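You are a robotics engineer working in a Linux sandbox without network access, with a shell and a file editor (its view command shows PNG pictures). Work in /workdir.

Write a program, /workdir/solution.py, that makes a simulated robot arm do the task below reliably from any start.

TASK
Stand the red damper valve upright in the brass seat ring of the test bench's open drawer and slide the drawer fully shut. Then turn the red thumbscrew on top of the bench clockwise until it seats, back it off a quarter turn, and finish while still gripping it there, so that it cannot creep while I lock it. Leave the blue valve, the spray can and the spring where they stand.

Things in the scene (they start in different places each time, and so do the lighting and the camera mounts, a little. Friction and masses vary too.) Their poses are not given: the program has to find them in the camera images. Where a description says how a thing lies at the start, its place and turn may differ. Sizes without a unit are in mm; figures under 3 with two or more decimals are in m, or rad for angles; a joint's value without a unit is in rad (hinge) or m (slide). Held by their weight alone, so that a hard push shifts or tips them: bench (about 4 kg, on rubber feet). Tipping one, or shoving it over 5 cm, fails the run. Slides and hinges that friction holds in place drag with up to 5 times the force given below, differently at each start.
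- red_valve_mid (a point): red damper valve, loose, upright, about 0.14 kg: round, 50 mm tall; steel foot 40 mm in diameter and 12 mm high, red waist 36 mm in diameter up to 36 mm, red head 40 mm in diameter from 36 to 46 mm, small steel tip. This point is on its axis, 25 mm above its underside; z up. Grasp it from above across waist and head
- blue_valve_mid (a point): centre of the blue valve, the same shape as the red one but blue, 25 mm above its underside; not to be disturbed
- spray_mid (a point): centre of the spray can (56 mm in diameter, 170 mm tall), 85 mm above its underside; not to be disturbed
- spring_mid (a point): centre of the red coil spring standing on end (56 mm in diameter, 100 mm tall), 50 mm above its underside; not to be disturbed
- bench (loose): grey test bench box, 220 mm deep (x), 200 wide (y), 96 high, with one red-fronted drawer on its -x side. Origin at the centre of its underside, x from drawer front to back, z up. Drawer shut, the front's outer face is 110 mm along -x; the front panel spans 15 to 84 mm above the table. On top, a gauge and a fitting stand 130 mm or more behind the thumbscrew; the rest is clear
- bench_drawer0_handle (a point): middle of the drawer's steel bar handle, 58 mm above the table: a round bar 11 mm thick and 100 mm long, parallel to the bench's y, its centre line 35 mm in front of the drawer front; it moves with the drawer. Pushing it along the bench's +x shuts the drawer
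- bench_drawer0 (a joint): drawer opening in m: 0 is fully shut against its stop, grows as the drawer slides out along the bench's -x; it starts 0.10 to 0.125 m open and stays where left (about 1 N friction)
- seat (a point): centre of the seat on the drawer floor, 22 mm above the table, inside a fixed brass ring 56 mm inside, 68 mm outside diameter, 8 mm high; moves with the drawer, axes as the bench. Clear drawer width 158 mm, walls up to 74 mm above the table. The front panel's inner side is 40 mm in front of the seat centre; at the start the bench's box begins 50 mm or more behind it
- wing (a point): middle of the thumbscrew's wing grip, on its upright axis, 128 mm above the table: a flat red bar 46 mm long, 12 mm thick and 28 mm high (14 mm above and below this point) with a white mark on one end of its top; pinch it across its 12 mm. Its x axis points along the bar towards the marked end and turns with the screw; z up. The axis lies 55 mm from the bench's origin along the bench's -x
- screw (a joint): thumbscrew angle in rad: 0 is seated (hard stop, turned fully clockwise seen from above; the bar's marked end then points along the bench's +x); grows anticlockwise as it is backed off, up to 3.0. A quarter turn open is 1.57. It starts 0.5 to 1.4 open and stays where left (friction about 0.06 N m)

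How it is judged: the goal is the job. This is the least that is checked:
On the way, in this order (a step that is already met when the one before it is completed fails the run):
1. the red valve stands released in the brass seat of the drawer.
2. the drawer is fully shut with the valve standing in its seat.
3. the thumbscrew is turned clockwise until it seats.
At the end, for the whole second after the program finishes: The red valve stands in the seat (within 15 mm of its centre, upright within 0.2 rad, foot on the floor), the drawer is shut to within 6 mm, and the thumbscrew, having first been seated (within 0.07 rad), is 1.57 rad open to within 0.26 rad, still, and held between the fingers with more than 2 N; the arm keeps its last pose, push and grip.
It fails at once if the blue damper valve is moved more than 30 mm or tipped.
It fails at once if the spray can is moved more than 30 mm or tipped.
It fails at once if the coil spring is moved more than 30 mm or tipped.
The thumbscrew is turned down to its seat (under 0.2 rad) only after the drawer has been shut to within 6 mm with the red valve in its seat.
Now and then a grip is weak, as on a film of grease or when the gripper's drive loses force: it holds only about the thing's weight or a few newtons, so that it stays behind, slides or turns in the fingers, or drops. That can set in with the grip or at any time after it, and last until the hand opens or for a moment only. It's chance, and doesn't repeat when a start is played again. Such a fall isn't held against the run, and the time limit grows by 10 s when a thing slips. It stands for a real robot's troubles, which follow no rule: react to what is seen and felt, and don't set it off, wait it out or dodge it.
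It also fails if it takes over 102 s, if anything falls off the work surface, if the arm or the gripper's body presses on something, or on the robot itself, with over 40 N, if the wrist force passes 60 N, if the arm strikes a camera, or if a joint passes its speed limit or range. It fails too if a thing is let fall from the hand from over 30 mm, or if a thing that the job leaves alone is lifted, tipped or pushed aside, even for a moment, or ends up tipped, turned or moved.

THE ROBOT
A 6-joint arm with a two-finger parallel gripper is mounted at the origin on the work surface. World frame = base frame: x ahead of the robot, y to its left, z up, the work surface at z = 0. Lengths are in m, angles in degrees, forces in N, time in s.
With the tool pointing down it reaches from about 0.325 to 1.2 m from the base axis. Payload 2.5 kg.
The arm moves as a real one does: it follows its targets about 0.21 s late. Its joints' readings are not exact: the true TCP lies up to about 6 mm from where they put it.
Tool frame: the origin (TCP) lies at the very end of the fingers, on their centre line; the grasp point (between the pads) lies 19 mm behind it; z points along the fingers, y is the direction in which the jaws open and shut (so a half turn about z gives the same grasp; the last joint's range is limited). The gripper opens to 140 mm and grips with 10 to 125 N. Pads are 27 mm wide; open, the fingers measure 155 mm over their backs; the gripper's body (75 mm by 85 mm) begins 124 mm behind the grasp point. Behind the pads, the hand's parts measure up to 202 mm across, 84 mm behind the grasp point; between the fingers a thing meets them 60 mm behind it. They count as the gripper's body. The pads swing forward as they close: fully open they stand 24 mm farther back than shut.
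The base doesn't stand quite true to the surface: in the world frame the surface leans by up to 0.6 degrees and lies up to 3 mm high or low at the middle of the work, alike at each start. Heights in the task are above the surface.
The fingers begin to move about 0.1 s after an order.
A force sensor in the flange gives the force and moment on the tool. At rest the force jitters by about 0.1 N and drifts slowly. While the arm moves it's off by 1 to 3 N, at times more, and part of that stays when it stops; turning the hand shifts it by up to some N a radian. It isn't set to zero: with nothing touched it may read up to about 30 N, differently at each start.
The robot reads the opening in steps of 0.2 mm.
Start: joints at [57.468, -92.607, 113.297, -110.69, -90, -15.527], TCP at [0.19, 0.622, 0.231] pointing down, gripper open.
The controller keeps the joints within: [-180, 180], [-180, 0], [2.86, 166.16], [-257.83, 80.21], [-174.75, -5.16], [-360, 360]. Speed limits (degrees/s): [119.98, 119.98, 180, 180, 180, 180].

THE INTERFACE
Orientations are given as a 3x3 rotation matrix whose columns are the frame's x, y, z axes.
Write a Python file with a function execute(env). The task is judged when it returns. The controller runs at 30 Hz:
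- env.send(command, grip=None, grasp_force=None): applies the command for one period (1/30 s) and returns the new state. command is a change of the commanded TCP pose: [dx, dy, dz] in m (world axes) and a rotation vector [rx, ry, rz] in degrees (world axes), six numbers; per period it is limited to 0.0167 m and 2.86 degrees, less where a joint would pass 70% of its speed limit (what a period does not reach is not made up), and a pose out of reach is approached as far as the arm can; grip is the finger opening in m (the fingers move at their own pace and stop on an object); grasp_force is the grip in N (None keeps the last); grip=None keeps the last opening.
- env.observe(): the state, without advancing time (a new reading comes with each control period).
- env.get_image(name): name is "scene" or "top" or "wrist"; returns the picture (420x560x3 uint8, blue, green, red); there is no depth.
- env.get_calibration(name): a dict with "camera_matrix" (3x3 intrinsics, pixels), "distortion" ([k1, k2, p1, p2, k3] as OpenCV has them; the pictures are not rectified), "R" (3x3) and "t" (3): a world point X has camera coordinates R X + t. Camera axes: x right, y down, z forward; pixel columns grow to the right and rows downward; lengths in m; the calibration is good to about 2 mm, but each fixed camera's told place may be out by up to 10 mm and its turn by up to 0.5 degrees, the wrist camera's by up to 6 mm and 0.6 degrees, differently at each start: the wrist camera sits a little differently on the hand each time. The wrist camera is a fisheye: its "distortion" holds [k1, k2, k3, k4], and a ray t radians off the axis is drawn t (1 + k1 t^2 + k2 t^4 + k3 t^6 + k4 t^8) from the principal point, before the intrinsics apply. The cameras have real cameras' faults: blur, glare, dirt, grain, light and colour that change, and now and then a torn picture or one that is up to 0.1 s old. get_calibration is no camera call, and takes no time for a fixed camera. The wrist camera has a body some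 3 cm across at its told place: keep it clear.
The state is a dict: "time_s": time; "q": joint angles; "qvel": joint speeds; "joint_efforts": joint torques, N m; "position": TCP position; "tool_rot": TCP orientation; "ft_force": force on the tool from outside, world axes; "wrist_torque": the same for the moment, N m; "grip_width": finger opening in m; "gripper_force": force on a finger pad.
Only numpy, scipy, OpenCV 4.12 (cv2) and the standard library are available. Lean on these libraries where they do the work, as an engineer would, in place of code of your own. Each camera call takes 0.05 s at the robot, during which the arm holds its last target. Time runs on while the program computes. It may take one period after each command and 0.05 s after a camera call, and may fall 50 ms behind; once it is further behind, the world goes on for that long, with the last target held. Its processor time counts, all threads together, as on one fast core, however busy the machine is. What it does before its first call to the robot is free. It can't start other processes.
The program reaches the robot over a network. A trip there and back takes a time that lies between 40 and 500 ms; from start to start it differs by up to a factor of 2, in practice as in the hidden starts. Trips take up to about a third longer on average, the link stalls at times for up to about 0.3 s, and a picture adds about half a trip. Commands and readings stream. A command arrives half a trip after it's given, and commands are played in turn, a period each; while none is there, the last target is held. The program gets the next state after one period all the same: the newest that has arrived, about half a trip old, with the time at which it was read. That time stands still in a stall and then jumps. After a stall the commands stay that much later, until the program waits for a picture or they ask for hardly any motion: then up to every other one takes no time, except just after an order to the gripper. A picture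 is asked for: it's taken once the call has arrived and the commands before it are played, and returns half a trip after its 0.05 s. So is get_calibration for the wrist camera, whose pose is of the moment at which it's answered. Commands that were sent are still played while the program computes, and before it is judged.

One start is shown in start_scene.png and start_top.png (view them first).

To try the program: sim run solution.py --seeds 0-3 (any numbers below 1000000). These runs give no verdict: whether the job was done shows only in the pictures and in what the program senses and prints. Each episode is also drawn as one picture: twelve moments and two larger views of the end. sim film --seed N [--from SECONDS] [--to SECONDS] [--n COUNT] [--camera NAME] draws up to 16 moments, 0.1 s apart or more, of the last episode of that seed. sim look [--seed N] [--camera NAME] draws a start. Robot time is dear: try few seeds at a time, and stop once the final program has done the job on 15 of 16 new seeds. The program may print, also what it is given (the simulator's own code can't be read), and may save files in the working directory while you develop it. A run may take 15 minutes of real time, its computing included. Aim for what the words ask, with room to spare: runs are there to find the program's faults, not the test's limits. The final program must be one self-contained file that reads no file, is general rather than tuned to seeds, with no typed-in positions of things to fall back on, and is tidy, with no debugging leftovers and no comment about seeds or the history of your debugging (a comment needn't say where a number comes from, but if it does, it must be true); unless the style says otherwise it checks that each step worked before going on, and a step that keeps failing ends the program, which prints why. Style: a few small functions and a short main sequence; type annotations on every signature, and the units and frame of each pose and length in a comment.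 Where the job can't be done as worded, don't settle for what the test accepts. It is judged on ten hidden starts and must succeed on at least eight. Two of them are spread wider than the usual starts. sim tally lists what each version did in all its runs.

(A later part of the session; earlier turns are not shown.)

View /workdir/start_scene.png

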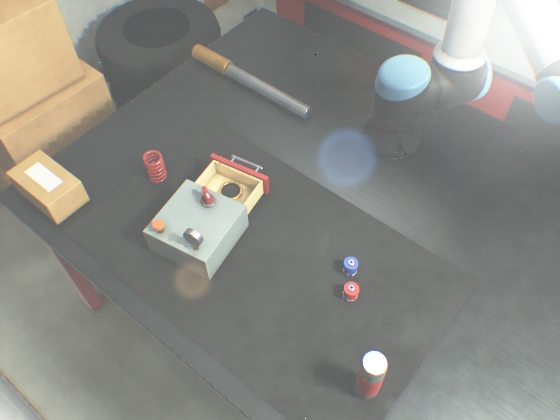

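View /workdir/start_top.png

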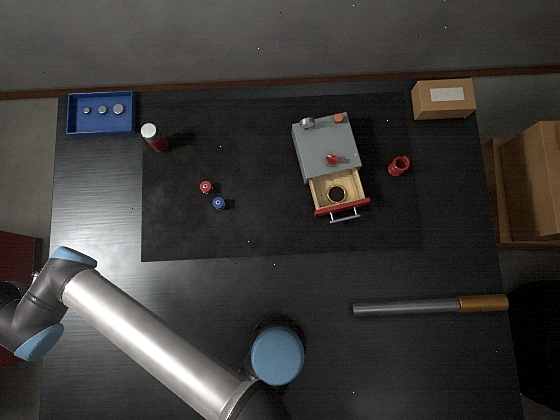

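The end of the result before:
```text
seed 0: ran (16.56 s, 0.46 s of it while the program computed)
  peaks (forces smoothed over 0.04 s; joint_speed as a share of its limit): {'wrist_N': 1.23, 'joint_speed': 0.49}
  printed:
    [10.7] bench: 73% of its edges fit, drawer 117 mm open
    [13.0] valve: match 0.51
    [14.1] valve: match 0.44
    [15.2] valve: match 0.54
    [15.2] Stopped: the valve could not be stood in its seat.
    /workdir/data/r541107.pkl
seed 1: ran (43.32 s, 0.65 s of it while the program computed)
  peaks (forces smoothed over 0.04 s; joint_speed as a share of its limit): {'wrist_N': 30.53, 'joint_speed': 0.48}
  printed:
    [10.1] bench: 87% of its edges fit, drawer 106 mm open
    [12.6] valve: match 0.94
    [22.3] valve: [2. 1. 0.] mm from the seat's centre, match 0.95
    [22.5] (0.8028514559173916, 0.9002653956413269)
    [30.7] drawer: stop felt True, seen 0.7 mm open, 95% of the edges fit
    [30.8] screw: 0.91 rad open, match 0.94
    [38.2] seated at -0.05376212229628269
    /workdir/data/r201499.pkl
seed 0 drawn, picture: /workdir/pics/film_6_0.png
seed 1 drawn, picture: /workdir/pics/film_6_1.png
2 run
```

View /workdir/pics/film_6_1.png

```bash
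cd /workdir; python3 -c "import matplotlib" ; cat > dev/show.py <<'E'
import sys,pickle,cv2,numpy as np
log,im=pickle.load(open(sys.argv[1],'rb'))
I=[x[1] for x in im if not isinstance(x[1],str)][int(sys.argv[2]) if len(sys.argv)>2 else 0:][:12]
while len(I)%3:I.append(I[0]*0)
cv2.imwrite('m.png',np.vstack([np.hstack(I[i:i+3]) for i in range(0,len(I),3)]))
E
cat > dev/tr.py <<'E'
import sys,pickle,numpy as np
np.set_printoptions(precision=2,suppress=True,linewidth=170,floatmode='fixed')
log,im=pickle.load(open(sys.argv[1],'rb'));a,b,k=float(sys.argv[2]),float(sys.argv[3]),int(sys.argv[4])
p0=np.array(log[0][2]['position']);L=[l for l in log if a<=l[2]['time_s']<=b];w0=np.mean([np.r_[l[2]['ft_force'],l[2]['wrist_torque']] for l in L[:4]],0)
for p,g,s in L[::k]:
    R=np.array(s['tool_rot']);w=np.r_[s['ft_force'],s['wrist_torque']]-w0
    print(f"{s['time_s']:.2f} cmd",((p[:3]+p0)*1e3).round(1),f"{p[5]+73:.1f} pos",(np.array(s['position'])*1e3).round(1),f"{np.degrees(np.arctan2(R[1,0],R[0,0])):.1f} F",w[:3].round(1),f"Tz {w[5]:.2f} w {s['grip_width']*1e3:.1f} gf {s['gripper_force']:.1f}")
E
python3 dev/show.py data/r541107.pkl; python3 dev/tr.py data/r201499.pkl 14 21.5 4;python3 dev/tr.py data/r201499.pkl 24.3 29 3; python3 dev/tr.py data/r201499.pkl 33 43 4
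```

View /workdir/m.png

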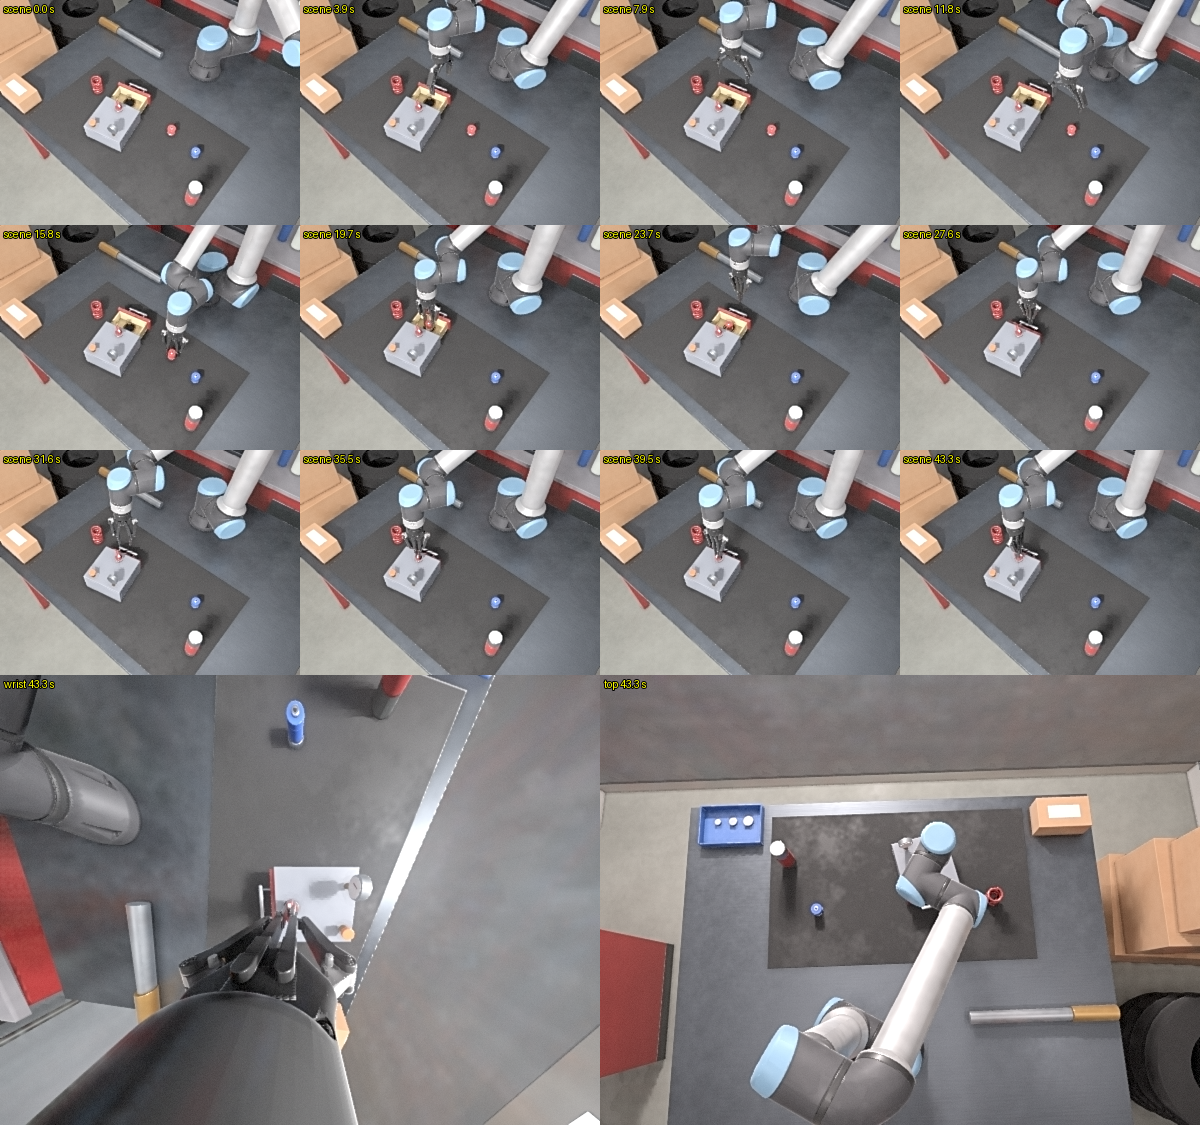

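```text
14.02 cmd [478.00 118.00  23.40] 13.1 pos [478.30 118.00  61.30] 13.1 F [ 0.40 -0.10 -0.20] Tz 0.00 w 66.0 gf 0.0
14.17 cmd [478.00 118.00  16.60] 13.1 pos [478.30 118.00  45.80] 13.1 F [0.80 0.50 1.40] Tz 0.01 w 66.0 gf 0.0
14.28 cmd [478.00 118.00  16.30] 13.1 pos [478.20 118.00  34.30] 13.1 F [-0.80  0.20  0.10] Tz -0.01 w 66.0 gf 0.0
14.43 cmd [478.00 118.00  16.30] 13.1 pos [477.90 118.00  22.10] 13.1 F [ 0.00  0.60 -1.60] Tz 0.01 w 66.0 gf 0.0
14.57 cmd [478.00 118.00  16.30] 13.1 pos [477.90 118.00  18.00] 13.1 F [-0.10  0.40 -0.60] Tz -0.00 w 66.0 gf 0.0
14.70 cmd [478.00 118.00  16.30] 13.1 pos [478.00 118.00  16.80] 13.1 F [ 0.70  0.60 -0.10] Tz 0.01 w 66.0 gf 0.0
14.81 cmd [478.00 118.00  16.30] 13.1 pos [478.00 118.00  16.50] 13.1 F [ 0.40  0.30 -0.30] Tz 0.00 w 66.0 gf 0.0
14.95 cmd [478.00 118.00  16.30] 13.1 pos [478.00 118.00  16.30] 13.1 F [ 0.30  0.60 -0.10] Tz 0.02 w 56.0 gf 0.0
15.09 cmd [478.00 118.00  16.30] 13.1 pos [478.20 118.00  16.50] 13.1 F [-0.90  0.60  4.20] Tz -0.00 w 38.4 gf 24.3
15.22 cmd [478.00 118.00  16.30] 13.1 pos [478.20 118.00  16.50] 13.1 F [-0.90  0.80  4.10] Tz -0.00 w 38.4 gf 24.3
15.35 cmd [478.00 118.00  16.30] 13.1 pos [478.20 118.00  16.50] 13.1 F [-0.90  0.80  4.30] Tz -0.00 w 38.4 gf 24.3
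15.50 cmd [478.00 118.00  25.80] 13.1 pos [478.20 118.00  16.50] 13.1 F [-1.00  0.60  3.90] Tz 0.00 w 38.4 gf 24.3
15.63 cmd [478.00 118.00  50.80] 13.1 pos [478.00 118.00  16.70] 13.1 F [-0.20  0.10 -3.20] Tz -0.00 w 38.4 gf 24.7
15.77 cmd [478.00 118.00  82.80] 13.1 pos [477.70 118.00  21.20] 13.1 F [ 0.20  1.20 -4.40] Tz 0.00 w 38.4 gf 24.7
15.90 cmd [478.00 118.00 110.50] 13.1 pos [477.60 118.00  34.80] 13.1 F [-0.00  0.60 -5.10] Tz -0.00 w 38.4 gf 24.7
16.03 cmd [478.00 118.00 124.40] 13.1 pos [478.20 118.00  59.50] 13.1 F [-1.20 -0.40 -3.00] Tz 0.00 w 38.4 gf 24.7
16.17 cmd [478.20 114.80 125.00] 13.1 pos [478.70 117.90  87.80] 13.1 F [-0.20  1.70 -1.10] Tz 0.01 w 38.4 gf 24.7
16.30 cmd [478.80 101.10 125.00] 13.1 pos [478.70 117.90 110.10] 13.1 F [ 0.10  1.00 -1.10] Tz 0.01 w 38.4 gf 24.7
16.43 cmd [480.00  77.40 125.00] 13.1 pos [478.50 117.00 120.10] 13.1 F [ 0.70  0.10 -1.50] Tz 0.01 w 38.4 gf 24.7
16.56 cmd [481.50  45.90 125.00] 13.1 pos [478.50 110.30 123.50] 13.1 F [-0.00  1.20 -3.20] Tz 0.01 w 38.4 gf 24.7
16.70 cmd [483.30   8.90 125.00] 13.1 pos [479.30  93.50 124.50] 13.1 F [-0.30  1.30 -2.30] Tz 0.00 w 38.4 gf 24.7
16.83 cmd [485.20 -30.40 125.00] 13.1 pos [480.70  68.60 124.70] 13.1 F [ 0.40  2.10 -2.90] Tz 0.00 w 38.4 gf 24.7
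16.97 cmd [487.10 -68.90 125.00] 13.1 pos [482.60  36.70 124.80] 13.1 F [-0.20 -0.50 -0.80] Tz -0.00 w 38.4 gf 24.7
17.10 cmd [ 488.80 -103.50  125.00] 13.1 pos [484.60   0.30 124.90] 13.1 F [-0.20  1.50 -2.50] Tz 0.01 w 38.4 gf 24.7
17.23 cmd [ 490.20 -131.40  125.00] 13.1 pos [486.60 -37.90 124.90] 13.1 F [ 0.50 -0.40 -2.70] Tz 0.01 w 38.4 gf 24.7
17.37 cmd [ 491.10 -150.30  125.00] 13.1 pos [488.40 -74.60 124.90] 13.1 F [ 0.50 -0.70 -3.10] Tz 0.01 w 38.4 gf 24.7
17.50 cmd [ 491.50 -158.70  125.00] 13.1 pos [ 489.70 -107.00  124.90] 13.1 F [ 0.60 -0.50 -3.30] Tz -0.01 w 38.4 gf 24.7
17.63 cmd [ 491.50 -159.10  122.10] 13.1 pos [ 490.70 -132.40  124.90] 13.1 F [-0.20 -0.70 -2.50] Tz 0.01 w 38.4 gf 24.7
17.76 cmd [ 491.50 -159.10  110.30] 13.1 pos [ 491.20 -148.00  124.90] 13.1 F [-0.10 -0.10 -1.90] Tz 0.02 w 38.4 gf 24.7
17.88 cmd [ 491.50 -159.10   92.20] 13.1 pos [ 491.40 -155.40  124.30] 13.1 F [ 0.80  0.00 -1.40] Tz 0.01 w 38.4 gf 24.7
18.03 cmd [ 491.50 -159.10   72.90] 13.1 pos [ 491.60 -158.20  118.20] 13.1 F [ 0.20  0.90 -1.40] Tz 0.01 w 38.4 gf 24.7
18.16 cmd [ 491.50 -159.10   57.40] 13.1 pos [ 491.60 -158.90  106.50] 13.1 F [ 0.00  0.10 -1.10] Tz -0.01 w 38.4 gf 24.7
18.27 cmd [ 491.50 -159.10   49.90] 13.1 pos [ 491.70 -159.10   92.90] 13.1 F [ 0.40  0.20 -1.80] Tz -0.00 w 38.4 gf 24.7
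18.41 cmd [ 491.50 -159.10   49.60] 13.1 pos [ 491.60 -159.10   74.20] 13.1 F [ 0.90 -0.40 -2.60] Tz -0.00 w 38.4 gf 24.7
18.55 cmd [ 491.50 -159.10   49.60] 13.1 pos [ 491.40 -159.00   59.40] 13.1 F [-0.00  0.00 -2.50] Tz -0.01 w 38.4 gf 24.7
18.70 cmd [ 491.50 -159.10   49.60] 13.1 pos [ 491.30 -158.90   52.10] 13.1 F [ 0.60  0.40 -2.20] Tz 0.01 w 38.4 gf 24.7
18.83 cmd [ 491.50 -159.10   49.60] 13.1 pos [ 491.30 -158.90   50.20] 13.1 F [-0.00  0.10 -2.10] Tz -0.01 w 38.4 gf 24.7
18.97 cmd [ 491.50 -159.10   49.60] 13.1 pos [ 491.40 -158.90   49.70] 13.1 F [ 0.50 -0.70 -2.00] Tz -0.01 w 38.4 gf 24.7
19.09 cmd [ 491.50 -159.10   48.80] 13.1 pos [ 491.40 -159.00   49.50] 13.1 F [ 0.40 -0.90 -2.00] Tz -0.01 w 38.4 gf 24.7
19.23 cmd [ 491.50 -159.10   47.30] 13.1 pos [ 491.40 -159.00   49.50] 13.1 F [ 0.50 -0.90 -2.10] Tz -0.03 w 38.4 gf 24.7
19.37 cmd [ 491.50 -159.10   46.20] 13.1 pos [ 491.40 -159.00   49.00] 13.1 F [ 0.90 -0.70 -2.10] Tz 0.00 w 38.4 gf 24.7
19.50 cmd [ 491.50 -159.10   45.20] 13.1 pos [ 491.40 -159.00   47.90] 13.1 F [ 0.10 -0.50 -1.60] Tz -0.01 w 38.4 gf 24.7
19.63 cmd [ 491.50 -159.10   44.00] 13.1 pos [ 491.40 -158.90   46.70] 13.1 F [-0.10 -0.10 -2.20] Tz 0.00 w 38.4 gf 24.7
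19.74 cmd [ 491.50 -159.10   43.10] 13.1 pos [ 491.40 -159.00   45.80] 13.1 F [-0.50 -0.60 -2.00] Tz 0.00 w 38.4 gf 24.7
19.89 cmd [ 491.50 -159.10   41.80] 13.1 pos [ 491.40 -159.00   44.60] 13.1 F [ 0.00 -0.10 -2.60] Tz -0.02 w 38.4 gf 24.7
20.02 cmd [ 491.50 -159.10   40.70] 13.1 pos [ 491.40 -158.90   43.50] 13.1 F [-0.10  0.00 -2.30] Tz -0.01 w 38.4 gf 24.7
20.17 cmd [ 491.50 -159.10   39.60] 13.1 pos [ 491.40 -159.00   42.30] 13.1 F [-0.10  0.40 -2.40] Tz -0.00 w 38.4 gf 24.7
20.30 cmd [ 491.50 -159.10   38.50] 13.1 pos [ 491.40 -159.00   41.20] 13.1 F [-0.20  0.00 -2.90] Tz 0.00 w 38.4 gf 24.7
20.43 cmd [ 491.50 -159.10   37.40] 13.1 pos [ 491.40 -159.00   40.10] 13.1 F [ 0.40  0.40 -3.00] Tz 0.00 w 38.4 gf 24.7
20.56 cmd [ 491.50 -159.10   36.30] 13.1 pos [ 491.40 -159.00   39.10] 13.1 F [ 0.30 -0.50 -2.10] Tz 0.01 w 38.4 gf 24.7
20.70 cmd [ 491.50 -159.10   35.50] 13.1 pos [ 491.50 -159.10   38.00] 13.1 F [-2.40  0.70  9.00] Tz -0.01 w 38.4 gf 25.5
20.83 cmd [ 491.50 -159.10   35.50] 13.1 pos [ 492.20 -159.40   37.60] 13.1 F [-4.90  5.80 24.80] Tz -0.01 w 38.4 gf 26.8
20.97 cmd [ 491.50 -159.10   35.50] 13.1 pos [ 492.00 -159.30   36.60] 13.1 F [ 0.30  0.10 -0.20] Tz -0.01 w 50.3 gf 0.0
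21.10 cmd [ 491.50 -159.10   35.50] 13.1 pos [ 491.50 -159.00   35.60] 13.1 F [ 0.50 -0.40 -0.10] Tz -0.01 w 66.0 gf 0.0
21.23 cmd [ 491.50 -159.10   55.20] 13.1 pos [ 491.50 -159.10   35.50] 13.1 F [ 0.60 -0.50 -0.40] Tz -0.02 w 66.0 gf 0.0
21.37 cmd [ 491.50 -159.10  102.70] 13.1 pos [ 491.40 -159.00   36.00] 13.1 F [ 0.70 -0.30 -1.10] Tz -0.01 w 66.0 gf 0.0
21.49 cmd [ 491.50 -159.10  150.30] 13.1 pos [ 491.10 -158.80   46.50] 13.1 F [-0.10  0.60 -3.20] Tz 0.02 w 66.0 gf 0.0
24.32 cmd [ 364.30 -188.70   42.00] 13.1 pos [ 364.30 -188.70   43.00] 13.1 F [ 0.00 -0.60  0.20] Tz 0.00 w 0.0 gf 0.0
24.43 cmd [ 364.30 -188.70   42.00] 13.1 pos [ 364.30 -188.70   42.30] 13.1 F [-0.30  0.10 -0.00] Tz 0.00 w 0.0 gf 0.0
24.53 cmd [ 364.30 -188.70   42.00] 13.1 pos [ 364.30 -188.70   42.10] 13.1 F [-0.20  0.20  0.10] Tz 0.00 w 0.0 gf 0.0
24.63 cmd [ 364.60 -188.70   42.00] 13.1 pos [ 364.30 -188.70   42.00] 13.1 F [0.30 0.20 0.30] Tz 0.01 w 0.0 gf 0.0
24.73 cmd [ 365.80 -188.40   42.00] 13.1 pos [ 364.30 -188.70   42.00] 13.1 F [0.20 0.30 0.30] Tz 0.01 w 0.0 gf 0.0
24.82 cmd [ 368.10 -187.90   42.00] 13.1 pos [ 364.40 -188.70   42.00] 13.1 F [ 0.20  0.30 -0.00] Tz -0.01 w 0.0 gf 0.0
24.93 cmd [ 371.40 -187.10   42.00] 13.1 pos [ 364.70 -188.60   42.00] 13.1 F [ 0.30  0.30 -0.10] Tz 0.01 w 0.0 gf 0.0
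25.03 cmd [ 375.60 -186.10   42.00] 13.1 pos [ 365.60 -188.40   42.00] 13.1 F [ 0.50 -0.30 -0.10] Tz -0.01 w 0.0 gf 0.0
25.12 cmd [ 380.60 -185.00   42.10] 13.1 pos [ 367.30 -188.00   42.00] 13.1 F [0.40 0.10 0.40] Tz 0.00 w 0.0 gf 0.0
25.23 cmd [ 386.40 -183.60   42.10] 13.1 pos [ 370.00 -187.40   42.00] 13.1 F [-0.40  0.10  0.30] Tz -0.01 w 0.0 gf 0.0
25.33 cmd [ 392.90 -182.10   42.10] 13.1 pos [ 374.00 -186.50   42.00] 13.1 F [-0.00 -0.10 -0.30] Tz 0.00 w 0.0 gf 0.0
25.43 cmd [ 399.90 -180.50   42.20] 13.1 pos [ 378.60 -185.40   42.10] 13.1 F [ 0.10 -0.30  0.80] Tz -0.01 w 0.0 gf 0.0
25.53 cmd [ 407.20 -178.80   42.20] 13.1 pos [ 383.80 -184.30   42.10] 13.1 F [-2.70 -1.30  0.30] Tz -0.02 w 0.0 gf 1.6
25.63 cmd [ 414.80 -177.00   42.20] 13.1 pos [ 389.90 -182.90   42.10] 13.1 F [-3.40 -2.20  0.50] Tz -0.03 w 0.0 gf 1.7
25.73 cmd [ 422.50 -175.20   42.30] 13.1 pos [ 396.50 -181.30   42.10] 13.1 F [-2.80 -2.70  0.50] Tz -0.04 w 0.0 gf 1.7
25.83 cmd [ 430.20 -173.40   42.30] 13.1 pos [ 403.60 -179.70   42.20] 13.1 F [-2.90 -1.70  0.30] Tz -0.03 w 0.0 gf 1.7
25.93 cmd [ 437.70 -171.70   42.30] 13.1 pos [ 411.00 -178.00   42.20] 13.1 F [-2.10 -2.30 -0.30] Tz -0.03 w 0.0 gf 1.7
26.03 cmd [ 444.80 -170.00   42.40] 13.1 pos [ 418.50 -176.30   42.20] 13.1 F [-2.80 -3.70 -1.30] Tz -0.06 w 0.0 gf 1.7
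26.13 cmd [ 451.40 -168.50   42.40] 13.1 pos [ 426.10 -174.50   42.20] 13.1 F [-4.00 -3.40 -2.40] Tz -0.06 w 0.0 gf 1.7
26.23 cmd [ 457.50 -167.10   42.40] 13.1 pos [ 433.00 -173.00   42.30] 13.1 F [-1.90 -3.50 -2.40] Tz -0.04 w 0.0 gf 1.7
26.33 cmd [ 462.80 -165.90   42.50] 13.1 pos [ 440.80 -171.20   42.30] 13.1 F [-1.80 -3.70 -2.70] Tz -0.05 w 0.0 gf 1.7
26.42 cmd [ 467.30 -164.80   42.50] 13.1 pos [ 446.50 -169.80   42.30] 13.1 F [-3.00 -4.70 -2.50] Tz -0.08 w 0.0 gf 1.7
26.53 cmd [ 470.90 -164.00   42.50] 13.1 pos [ 453.90 -168.10   42.40] 13.1 F [-2.70 -5.10 -2.60] Tz -0.06 w 0.0 gf 1.7
26.62 cmd [ 473.50 -163.40   42.50] 13.1 pos [ 459.00 -166.90   42.40] 13.1 F [-2.60 -4.10 -2.40] Tz -0.08 w 0.0 gf 1.7
26.73 cmd [ 475.10 -163.00   42.50] 13.1 pos [ 464.30 -165.70   42.40] 13.1 F [-2.70 -4.90 -1.70] Tz -0.07 w 0.0 gf 1.6
26.80 cmd [ 475.60 -162.90   42.50] 13.1 pos [ 467.10 -165.00   42.50] 13.1 F [-2.60 -4.60 -1.30] Tz -0.07 w 0.0 gf 1.6
26.80 cmd [ 475.60 -162.90   42.50] 13.1 pos [ 467.10 -165.00   42.50] 13.1 F [-2.60 -4.60 -1.30] Tz -0.07 w 0.0 gf 1.6
27.03 cmd [ 475.80 -162.80   42.50] 13.1 pos [ 473.50 -163.60   42.50] 13.1 F [-2.10 -3.40 -1.50] Tz -0.06 w 0.0 gf 1.6
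27.13 cmd [ 476.90 -162.60   42.50] 13.1 pos [ 474.50 -163.30   42.50] 13.1 F [-1.90 -4.80 -1.50] Tz -0.08 w 0.0 gf 1.6
27.23 cmd [ 477.80 -162.40   42.50] 13.1 pos [ 475.10 -163.20   42.50] 13.1 F [-2.00 -5.00 -1.80] Tz -0.07 w 0.0 gf 1.6
27.33 cmd [ 478.30 -162.30   42.50] 13.1 pos [ 475.60 -163.10   42.50] 13.1 F [-2.30 -4.80 -1.80] Tz -0.07 w 0.0 gf 1.6
27.43 cmd [ 479.00 -162.10   42.50] 13.1 pos [ 476.30 -162.90   42.50] 13.1 F [-2.10 -4.00 -1.70] Tz -0.05 w 0.0 gf 1.6
27.52 cmd [ 479.70 -161.90   42.50] 13.1 pos [ 477.10 -162.70   42.50] 13.1 F [-2.90 -4.50 -1.70] Tz -0.06 w 0.0 gf 1.6
27.63 cmd [ 480.40 -161.70   42.50] 13.1 pos [ 477.80 -162.60   42.50] 13.1 F [-2.50 -4.30 -1.50] Tz -0.07 w 0.0 gf 1.6
27.73 cmd [ 481.10 -161.60   42.50] 13.1 pos [ 478.50 -162.40   42.50] 13.1 F [-2.50 -4.40 -1.30] Tz -0.06 w 0.0 gf 1.6
27.82 cmd [ 481.70 -161.40   42.50] 13.1 pos [ 479.10 -162.30   42.50] 13.1 F [-2.60 -4.10 -0.80] Tz -0.06 w 0.0 gf 1.6
27.93 cmd [ 482.50 -161.30   42.50] 13.1 pos [ 479.90 -162.10   42.50] 13.1 F [-2.20 -3.70 -1.60] Tz -0.06 w 0.0 gf 1.6
28.02 cmd [ 483.10 -161.10   42.50] 13.1 pos [ 480.50 -161.90   42.50] 13.1 F [-2.10 -3.90 -1.30] Tz -0.07 w 0.0 gf 1.6
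28.12 cmd [ 483.80 -161.00   42.50] 13.1 pos [ 481.10 -161.80   42.50] 13.1 F [-1.80 -4.10 -1.20] Tz -0.05 w 0.0 gf 1.6
28.23 cmd [ 484.60 -160.80   42.50] 13.1 pos [ 481.90 -161.60   42.50] 13.1 F [-1.40 -4.50 -2.00] Tz -0.07 w 0.0 gf 1.6
28.32 cmd [ 485.20 -160.60   42.50] 13.1 pos [ 482.60 -161.50   42.50] 13.1 F [-1.50 -4.70 -1.70] Tz -0.07 w 0.0 gf 1.6
28.43 cmd [ 485.60 -160.50   42.50] 13.1 pos [ 483.30 -161.30   42.50] 13.1 F [-2.40 -5.20 -1.80] Tz -0.07 w 0.0 gf 1.6
28.53 cmd [ 486.50 -160.30   42.50] 13.1 pos [ 484.00 -161.10   42.50] 13.1 F [-4.10 -5.40 -1.00] Tz -0.09 w 0.0 gf 2.6
28.62 cmd [ 487.00 -160.20   42.50] 13.1 pos [ 484.20 -161.10   42.40] 13.1 F [-10.40  -6.90   2.60] Tz -0.10 w 0.0 gf 5.8
28.73 cmd [ 486.10 -160.40   42.50] 13.1 pos [ 484.50 -161.00   42.30] 13.1 F [-19.90  -8.00   8.60] Tz -0.10 w 0.0 gf 10.6
28.83 cmd [ 481.60 -161.50   42.50] 13.1 pos [ 484.70 -161.00   42.20] 13.1 F [-25.50  -8.40  13.40] Tz -0.12 w 0.0 gf 13.4
28.93 cmd [ 476.10 -162.80   42.50] 13.1 pos [ 485.10 -160.90   42.20] 13.1 F [-22.20  -6.80  11.40] Tz -0.10 w 0.0 gf 11.8
33.02 cmd [ 590.50 -136.20  120.10] 65.1 pos [ 590.50 -136.20  120.20] 65.1 F [ 0.20  0.20 -0.10] Tz -0.00 w 44.9 gf 0.0
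33.13 cmd [ 590.50 -136.20  120.10] 65.1 pos [ 590.50 -136.20  120.10] 65.1 F [ 0.20 -0.30 -0.10] Tz -0.00 w 44.9 gf 0.0
33.29 cmd [ 590.50 -136.20  120.10] 65.1 pos [ 590.50 -136.20  120.00] 65.1 F [-0.10 -0.10  0.30] Tz -0.01 w 44.9 gf 0.0
33.42 cmd [ 590.50 -136.20  120.10] 65.1 pos [ 590.50 -136.20  120.00] 65.1 F [-0.10  0.10  0.10] Tz -0.00 w 24.8 gf 0.0
33.56 cmd [ 590.50 -136.20  120.10] 65.1 pos [ 591.00 -136.40  120.40] 65.1 F [ 3.50 -0.60 -0.20] Tz -0.08 w 9.2 gf 51.2
33.69 cmd [ 590.50 -136.20  120.10] 65.1 pos [ 590.90 -136.40  120.40] 65.1 F [ 3.60 -0.70 -0.30] Tz -0.08 w 9.2 gf 51.2
33.83 cmd [ 590.50 -136.20  120.10] 65.1 pos [ 591.00 -136.40  120.40] 65.1 F [ 3.60 -0.50 -0.10] Tz -0.07 w 9.2 gf 51.2
33.95 cmd [ 590.50 -136.20  120.10] 65.1 pos [ 591.00 -136.40  120.40] 65.1 F [ 3.50 -0.80  0.00] Tz -0.08 w 9.2 gf 51.2
34.09 cmd [ 590.50 -136.20  120.10] 65.1 pos [ 591.00 -136.40  120.40] 65.1 F [ 3.50 -0.90 -0.10] Tz -0.07 w 9.2 gf 51.2
34.22 cmd [ 590.50 -136.20  120.10] 65.1 pos [ 591.00 -136.40  120.40] 65.1 F [ 3.50 -0.80 -0.20] Tz -0.09 w 9.2 gf 51.2
34.33 cmd [ 590.50 -136.20  120.10] 63.2 pos [ 591.00 -136.40  120.40] 65.1 F [ 3.60 -0.60 -0.10] Tz -0.08 w 9.2 gf 51.2
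34.49 cmd [ 590.50 -136.20  120.10] 59.3 pos [ 591.00 -136.40  120.40] 65.0 F [ 3.40 -0.80 -0.30] Tz -0.07 w 9.2 gf 51.2
34.62 cmd [ 590.50 -136.20  120.10] 55.5 pos [ 591.00 -136.40  120.40] 63.8 F [ 4.60 -1.10  0.50] Tz 0.13 w 9.2 gf 51.2
34.75 cmd [ 590.50 -136.20  120.10] 51.7 pos [ 591.00 -136.40  120.40] 61.1 F [ 4.90 -2.20 -1.70] Tz 0.13 w 9.2 gf 51.1
34.88 cmd [ 590.50 -136.20  120.10] 47.9 pos [ 591.00 -136.40  120.40] 57.9 F [ 6.40 -2.40 -2.30] Tz 0.13 w 9.2 gf 51.0
35.01 cmd [ 590.50 -136.20  120.10] 44.1 pos [ 591.10 -136.40  120.40] 54.2 F [ 5.50 -3.70 -2.60] Tz 0.13 w 9.2 gf 50.9
35.16 cmd [ 590.50 -136.20  120.10] 40.2 pos [ 591.10 -136.50  120.40] 50.0 F [ 6.90 -4.00 -3.90] Tz 0.12 w 9.2 gf 50.8
35.29 cmd [ 590.50 -136.20  120.10] 36.4 pos [ 591.20 -136.50  120.40] 46.2 F [ 7.50 -4.10 -5.50] Tz 0.14 w 9.2 gf 50.7
35.42 cmd [ 590.50 -136.20  120.10] 32.6 pos [ 591.20 -136.60  120.40] 42.6 F [ 8.20 -4.30 -5.50] Tz 0.13 w 9.2 gf 50.6
35.56 cmd [ 590.50 -136.20  120.10] 28.8 pos [ 591.30 -136.60  120.40] 38.5 F [ 8.90 -5.50 -6.80] Tz 0.13 w 9.2 gf 50.5
35.68 cmd [ 590.50 -136.20  120.10] 25.0 pos [ 591.30 -136.70  120.40] 35.1 F [ 9.30 -5.90 -7.00] Tz 0.13 w 9.2 gf 50.5
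35.82 cmd [ 590.50 -136.20  120.10] 21.2 pos [ 591.30 -136.70  120.40] 31.3 F [ 9.50 -6.50 -8.50] Tz 0.14 w 9.2 gf 50.4
35.96 cmd [ 590.50 -136.20  120.10] 20.5 pos [ 591.30 -136.70  120.40] 27.3 F [ 9.50 -7.50 -8.20] Tz 0.12 w 9.2 gf 50.3
36.09 cmd [ 590.50 -136.20  120.10] 19.9 pos [ 591.30 -136.80  120.40] 23.7 F [  8.40  -6.90 -10.20] Tz 0.13 w 9.2 gf 50.4
36.23 cmd [ 590.50 -136.20  120.10] 19.3 pos [ 591.30 -136.80  120.40] 21.6 F [ 8.80 -7.50 -9.40] Tz 0.12 w 9.2 gf 50.3
36.34 cmd [ 590.50 -136.20  120.10] 18.7 pos [ 591.30 -136.80  120.40] 20.6 F [ 7.90 -7.30 -8.00] Tz 0.09 w 9.2 gf 50.4
36.48 cmd [ 590.50 -136.20  120.10] 18.1 pos [ 591.30 -136.80  120.40] 19.8 F [ 8.30 -7.70 -9.00] Tz 0.10 w 9.2 gf 50.4
36.62 cmd [ 590.50 -136.20  120.10] 17.5 pos [ 591.30 -136.80  120.40] 19.1 F [ 8.30 -7.90 -9.20] Tz 0.08 w 9.2 gf 50.4
36.76 cmd [ 590.50 -136.20  120.10] 16.9 pos [ 591.30 -136.80  120.40] 18.5 F [ 8.30 -8.20 -9.00] Tz 0.09 w 9.2 gf 50.4
36.88 cmd [ 590.50 -136.20  120.10] 16.3 pos [ 591.30 -136.80  120.40] 17.9 F [ 7.70 -8.70 -8.90] Tz 0.09 w 9.2 gf 50.4
37.02 cmd [ 590.50 -136.20  120.10] 15.6 pos [ 591.30 -136.80  120.40] 17.2 F [ 8.70 -8.50 -8.40] Tz 0.10 w 9.2 gf 50.3
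37.16 cmd [ 590.50 -136.20  120.10] 15.0 pos [ 591.30 -136.80  120.40] 16.6 F [ 8.10 -8.20 -9.20] Tz 0.09 w 9.2 gf 50.3
37.29 cmd [ 590.50 -136.20  120.10] 14.4 pos [ 591.30 -136.80  120.40] 16.0 F [ 7.60 -7.30 -7.60] Tz 0.09 w 9.2 gf 50.4
37.39 cmd [ 590.50 -136.20  120.10] 13.8 pos [ 591.30 -136.80  120.40] 15.6 F [ 7.80 -7.10 -9.00] Tz 0.10 w 9.2 gf 50.4
37.56 cmd [ 590.50 -136.20  120.10] 13.2 pos [ 591.30 -136.80  120.40] 14.8 F [ 7.70 -7.50 -8.60] Tz 0.10 w 9.2 gf 50.4
37.68 cmd [ 590.50 -136.20  120.10] 12.6 pos [ 591.30 -136.80  120.40] 14.2 F [ 8.00 -7.80 -9.00] Tz 0.09 w 9.2 gf 50.4
37.81 cmd [ 590.50 -136.20  120.10] 12.0 pos [ 591.30 -136.80  120.40] 13.6 F [ 7.90 -7.90 -8.60] Tz 0.10 w 9.2 gf 50.4
37.96 cmd [ 590.50 -136.20  120.10] 11.4 pos [ 591.30 -136.90  120.40] 13.0 F [ 7.50 -7.50 -8.70] Tz 0.12 w 9.2 gf 50.4
38.08 cmd [ 590.50 -136.20  120.10] 10.8 pos [ 591.30 -136.80  120.40] 12.4 F [ 6.60 -7.30 -8.10] Tz 0.34 w 9.2 gf 50.5
38.21 cmd [ 590.50 -136.20  120.10] 10.1 pos [ 591.20 -136.80  120.40] 11.8 F [ 5.80 -6.80 -6.40] Tz 0.58 w 9.2 gf 50.8
38.36 cmd [ 590.50 -136.20  120.10] 10.0 pos [ 591.20 -136.80  120.40] 11.1 F [ 5.30 -6.60 -5.20] Tz 0.85 w 9.2 gf 51.3
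38.49 cmd [ 590.50 -136.20  120.10] 10.0 pos [ 591.20 -136.70  120.40] 10.5 F [ 5.30 -6.80 -6.10] Tz 1.04 w 9.2 gf 52.3
38.62 cmd [ 590.50 -136.20  120.10] 10.0 pos [ 591.20 -136.70  120.40] 10.2 F [ 3.80 -5.40 -4.40] Tz 1.12 w 9.2 gf 53.2
38.75 cmd [ 590.50 -136.20  120.10] 10.0 pos [ 591.10 -136.70  120.40] 10.1 F [ 4.40 -5.80 -4.70] Tz 1.17 w 9.2 gf 53.5
38.89 cmd [ 590.50 -136.20  120.10] 10.0 pos [ 591.20 -136.70  120.40] 10.0 F [ 4.30 -5.90 -4.70] Tz 1.19 w 9.2 gf 53.6
38.92 cmd [ 590.50 -136.20  120.10] 10.3 pos [ 591.10 -136.70  120.40] 10.0 F [ 4.00 -5.70 -4.70] Tz 1.18 w 9.2 gf 53.6
38.92 cmd [ 590.50 -136.20  120.10] 12.7 pos [ 591.10 -136.70  120.40] 10.0 F [ 4.00 -5.70 -4.70] Tz 1.18 w 9.2 gf 53.6
39.29 cmd [ 590.50 -136.20  120.10] 17.4 pos [ 591.20 -136.70  120.40] 10.0 F [ 4.20 -5.70 -4.80] Tz 1.18 w 9.2 gf 53.7
39.42 cmd [ 590.50 -136.20  120.10] 24.1 pos [ 591.20 -136.70  120.40] 10.1 F [ 3.80 -5.80 -4.90] Tz 1.11 w 9.2 gf 53.2
39.56 cmd [ 590.50 -136.20  120.10] 32.5 pos [ 591.10 -136.70  120.40] 11.3 F [ 3.50 -5.70 -4.10] Tz 0.68 w 9.2 gf 51.0
39.68 cmd [ 590.50 -136.20  120.10] 42.2 pos [ 591.10 -136.60  120.40] 14.0 F [ 3.30 -4.70 -4.00] Tz -0.17 w 9.2 gf 50.8
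39.83 cmd [ 590.50 -136.20  120.10] 52.6 pos [ 591.10 -136.60  120.40] 19.4 F [ 2.60 -3.70 -3.30] Tz -0.18 w 9.2 gf 50.9
39.96 cmd [ 590.50 -136.20  120.10] 63.2 pos [ 591.10 -136.50  120.40] 26.3 F [ 2.80 -2.70 -2.00] Tz -0.18 w 9.2 gf 51.1
40.09 cmd [ 590.50 -136.20  120.10] 73.4 pos [ 591.00 -136.40  120.40] 34.8 F [ 1.70 -1.00 -0.70] Tz -0.17 w 9.2 gf 51.2
40.19 cmd [ 590.50 -136.20  120.10] 82.8 pos [ 590.90 -136.30  120.30] 42.0 F [0.90 0.90 2.10] Tz -0.17 w 9.2 gf 51.4
40.34 cmd [ 590.50 -136.20  120.10] 90.8 pos [ 590.80 -136.20  120.30] 53.5 F [-0.30  2.60  5.40] Tz -0.17 w 9.2 gf 51.7
40.49 cmd [ 590.50 -136.20  120.10] 97.1 pos [ 590.70 -136.10  120.30] 65.1 F [-2.50  4.00  7.20] Tz -0.16 w 9.2 gf 52.0
40.62 cmd [ 590.50 -136.20  120.10] 101.2 pos [ 590.50 -136.00  120.30] 75.0 F [-4.00  5.00 10.00] Tz -0.15 w 9.2 gf 52.3
40.76 cmd [ 590.50 -136.20  120.10] 103.0 pos [ 590.40 -136.00  120.30] 84.0 F [-6.10  7.00 12.10] Tz -0.14 w 9.2 gf 52.5
40.89 cmd [ 590.50 -136.20  120.10] 103.1 pos [ 590.30 -136.00  120.30] 91.5 F [-7.80  7.80 13.60] Tz -0.13 w 9.2 gf 52.7
41.02 cmd [ 590.50 -136.20  120.10] 103.1 pos [ 590.20 -136.00  120.30] 96.9 F [-9.80  8.00 15.70] Tz -0.11 w 9.2 gf 52.8
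41.16 cmd [ 590.50 -136.20  120.10] 103.1 pos [ 590.10 -136.00  120.30] 100.8 F [-9.90  7.70 15.90] Tz -0.09 w 9.2 gf 52.8
41.29 cmd [ 590.50 -136.20  120.10] 103.1 pos [ 590.10 -136.00  120.20] 102.4 F [-10.20   8.60  16.60] Tz -0.09 w 9.2 gf 52.9
41.42 cmd [ 590.50 -136.20  120.10] 103.1 pos [ 590.10 -136.00  120.30] 102.9 F [-11.20   8.00  17.00] Tz -0.07 w 9.2 gf 52.9
41.46 cmd [ 590.50 -136.20  120.10] 103.1 pos [ 590.10 -136.00  120.30] 102.9 F [-11.40   8.00  17.30] Tz -0.08 w 9.2 gf 52.9
41.69 cmd [ 590.50 -136.20  120.10] 103.1 pos [ 590.10 -136.00  120.30] 103.1 F [-11.70   8.30  16.80] Tz -0.07 w 9.2 gf 52.9
41.83 cmd [ 590.50 -136.20  120.10] 103.1 pos [ 590.10 -136.00  120.30] 103.1 F [-11.50   8.10  16.80] Tz -0.08 w 9.2 gf 52.9
Traceback (most recent call last):
  File "<string>", line 1, in <module>
    import matplotlib
ModuleNotFoundError: No module named 'matplotlib'
```

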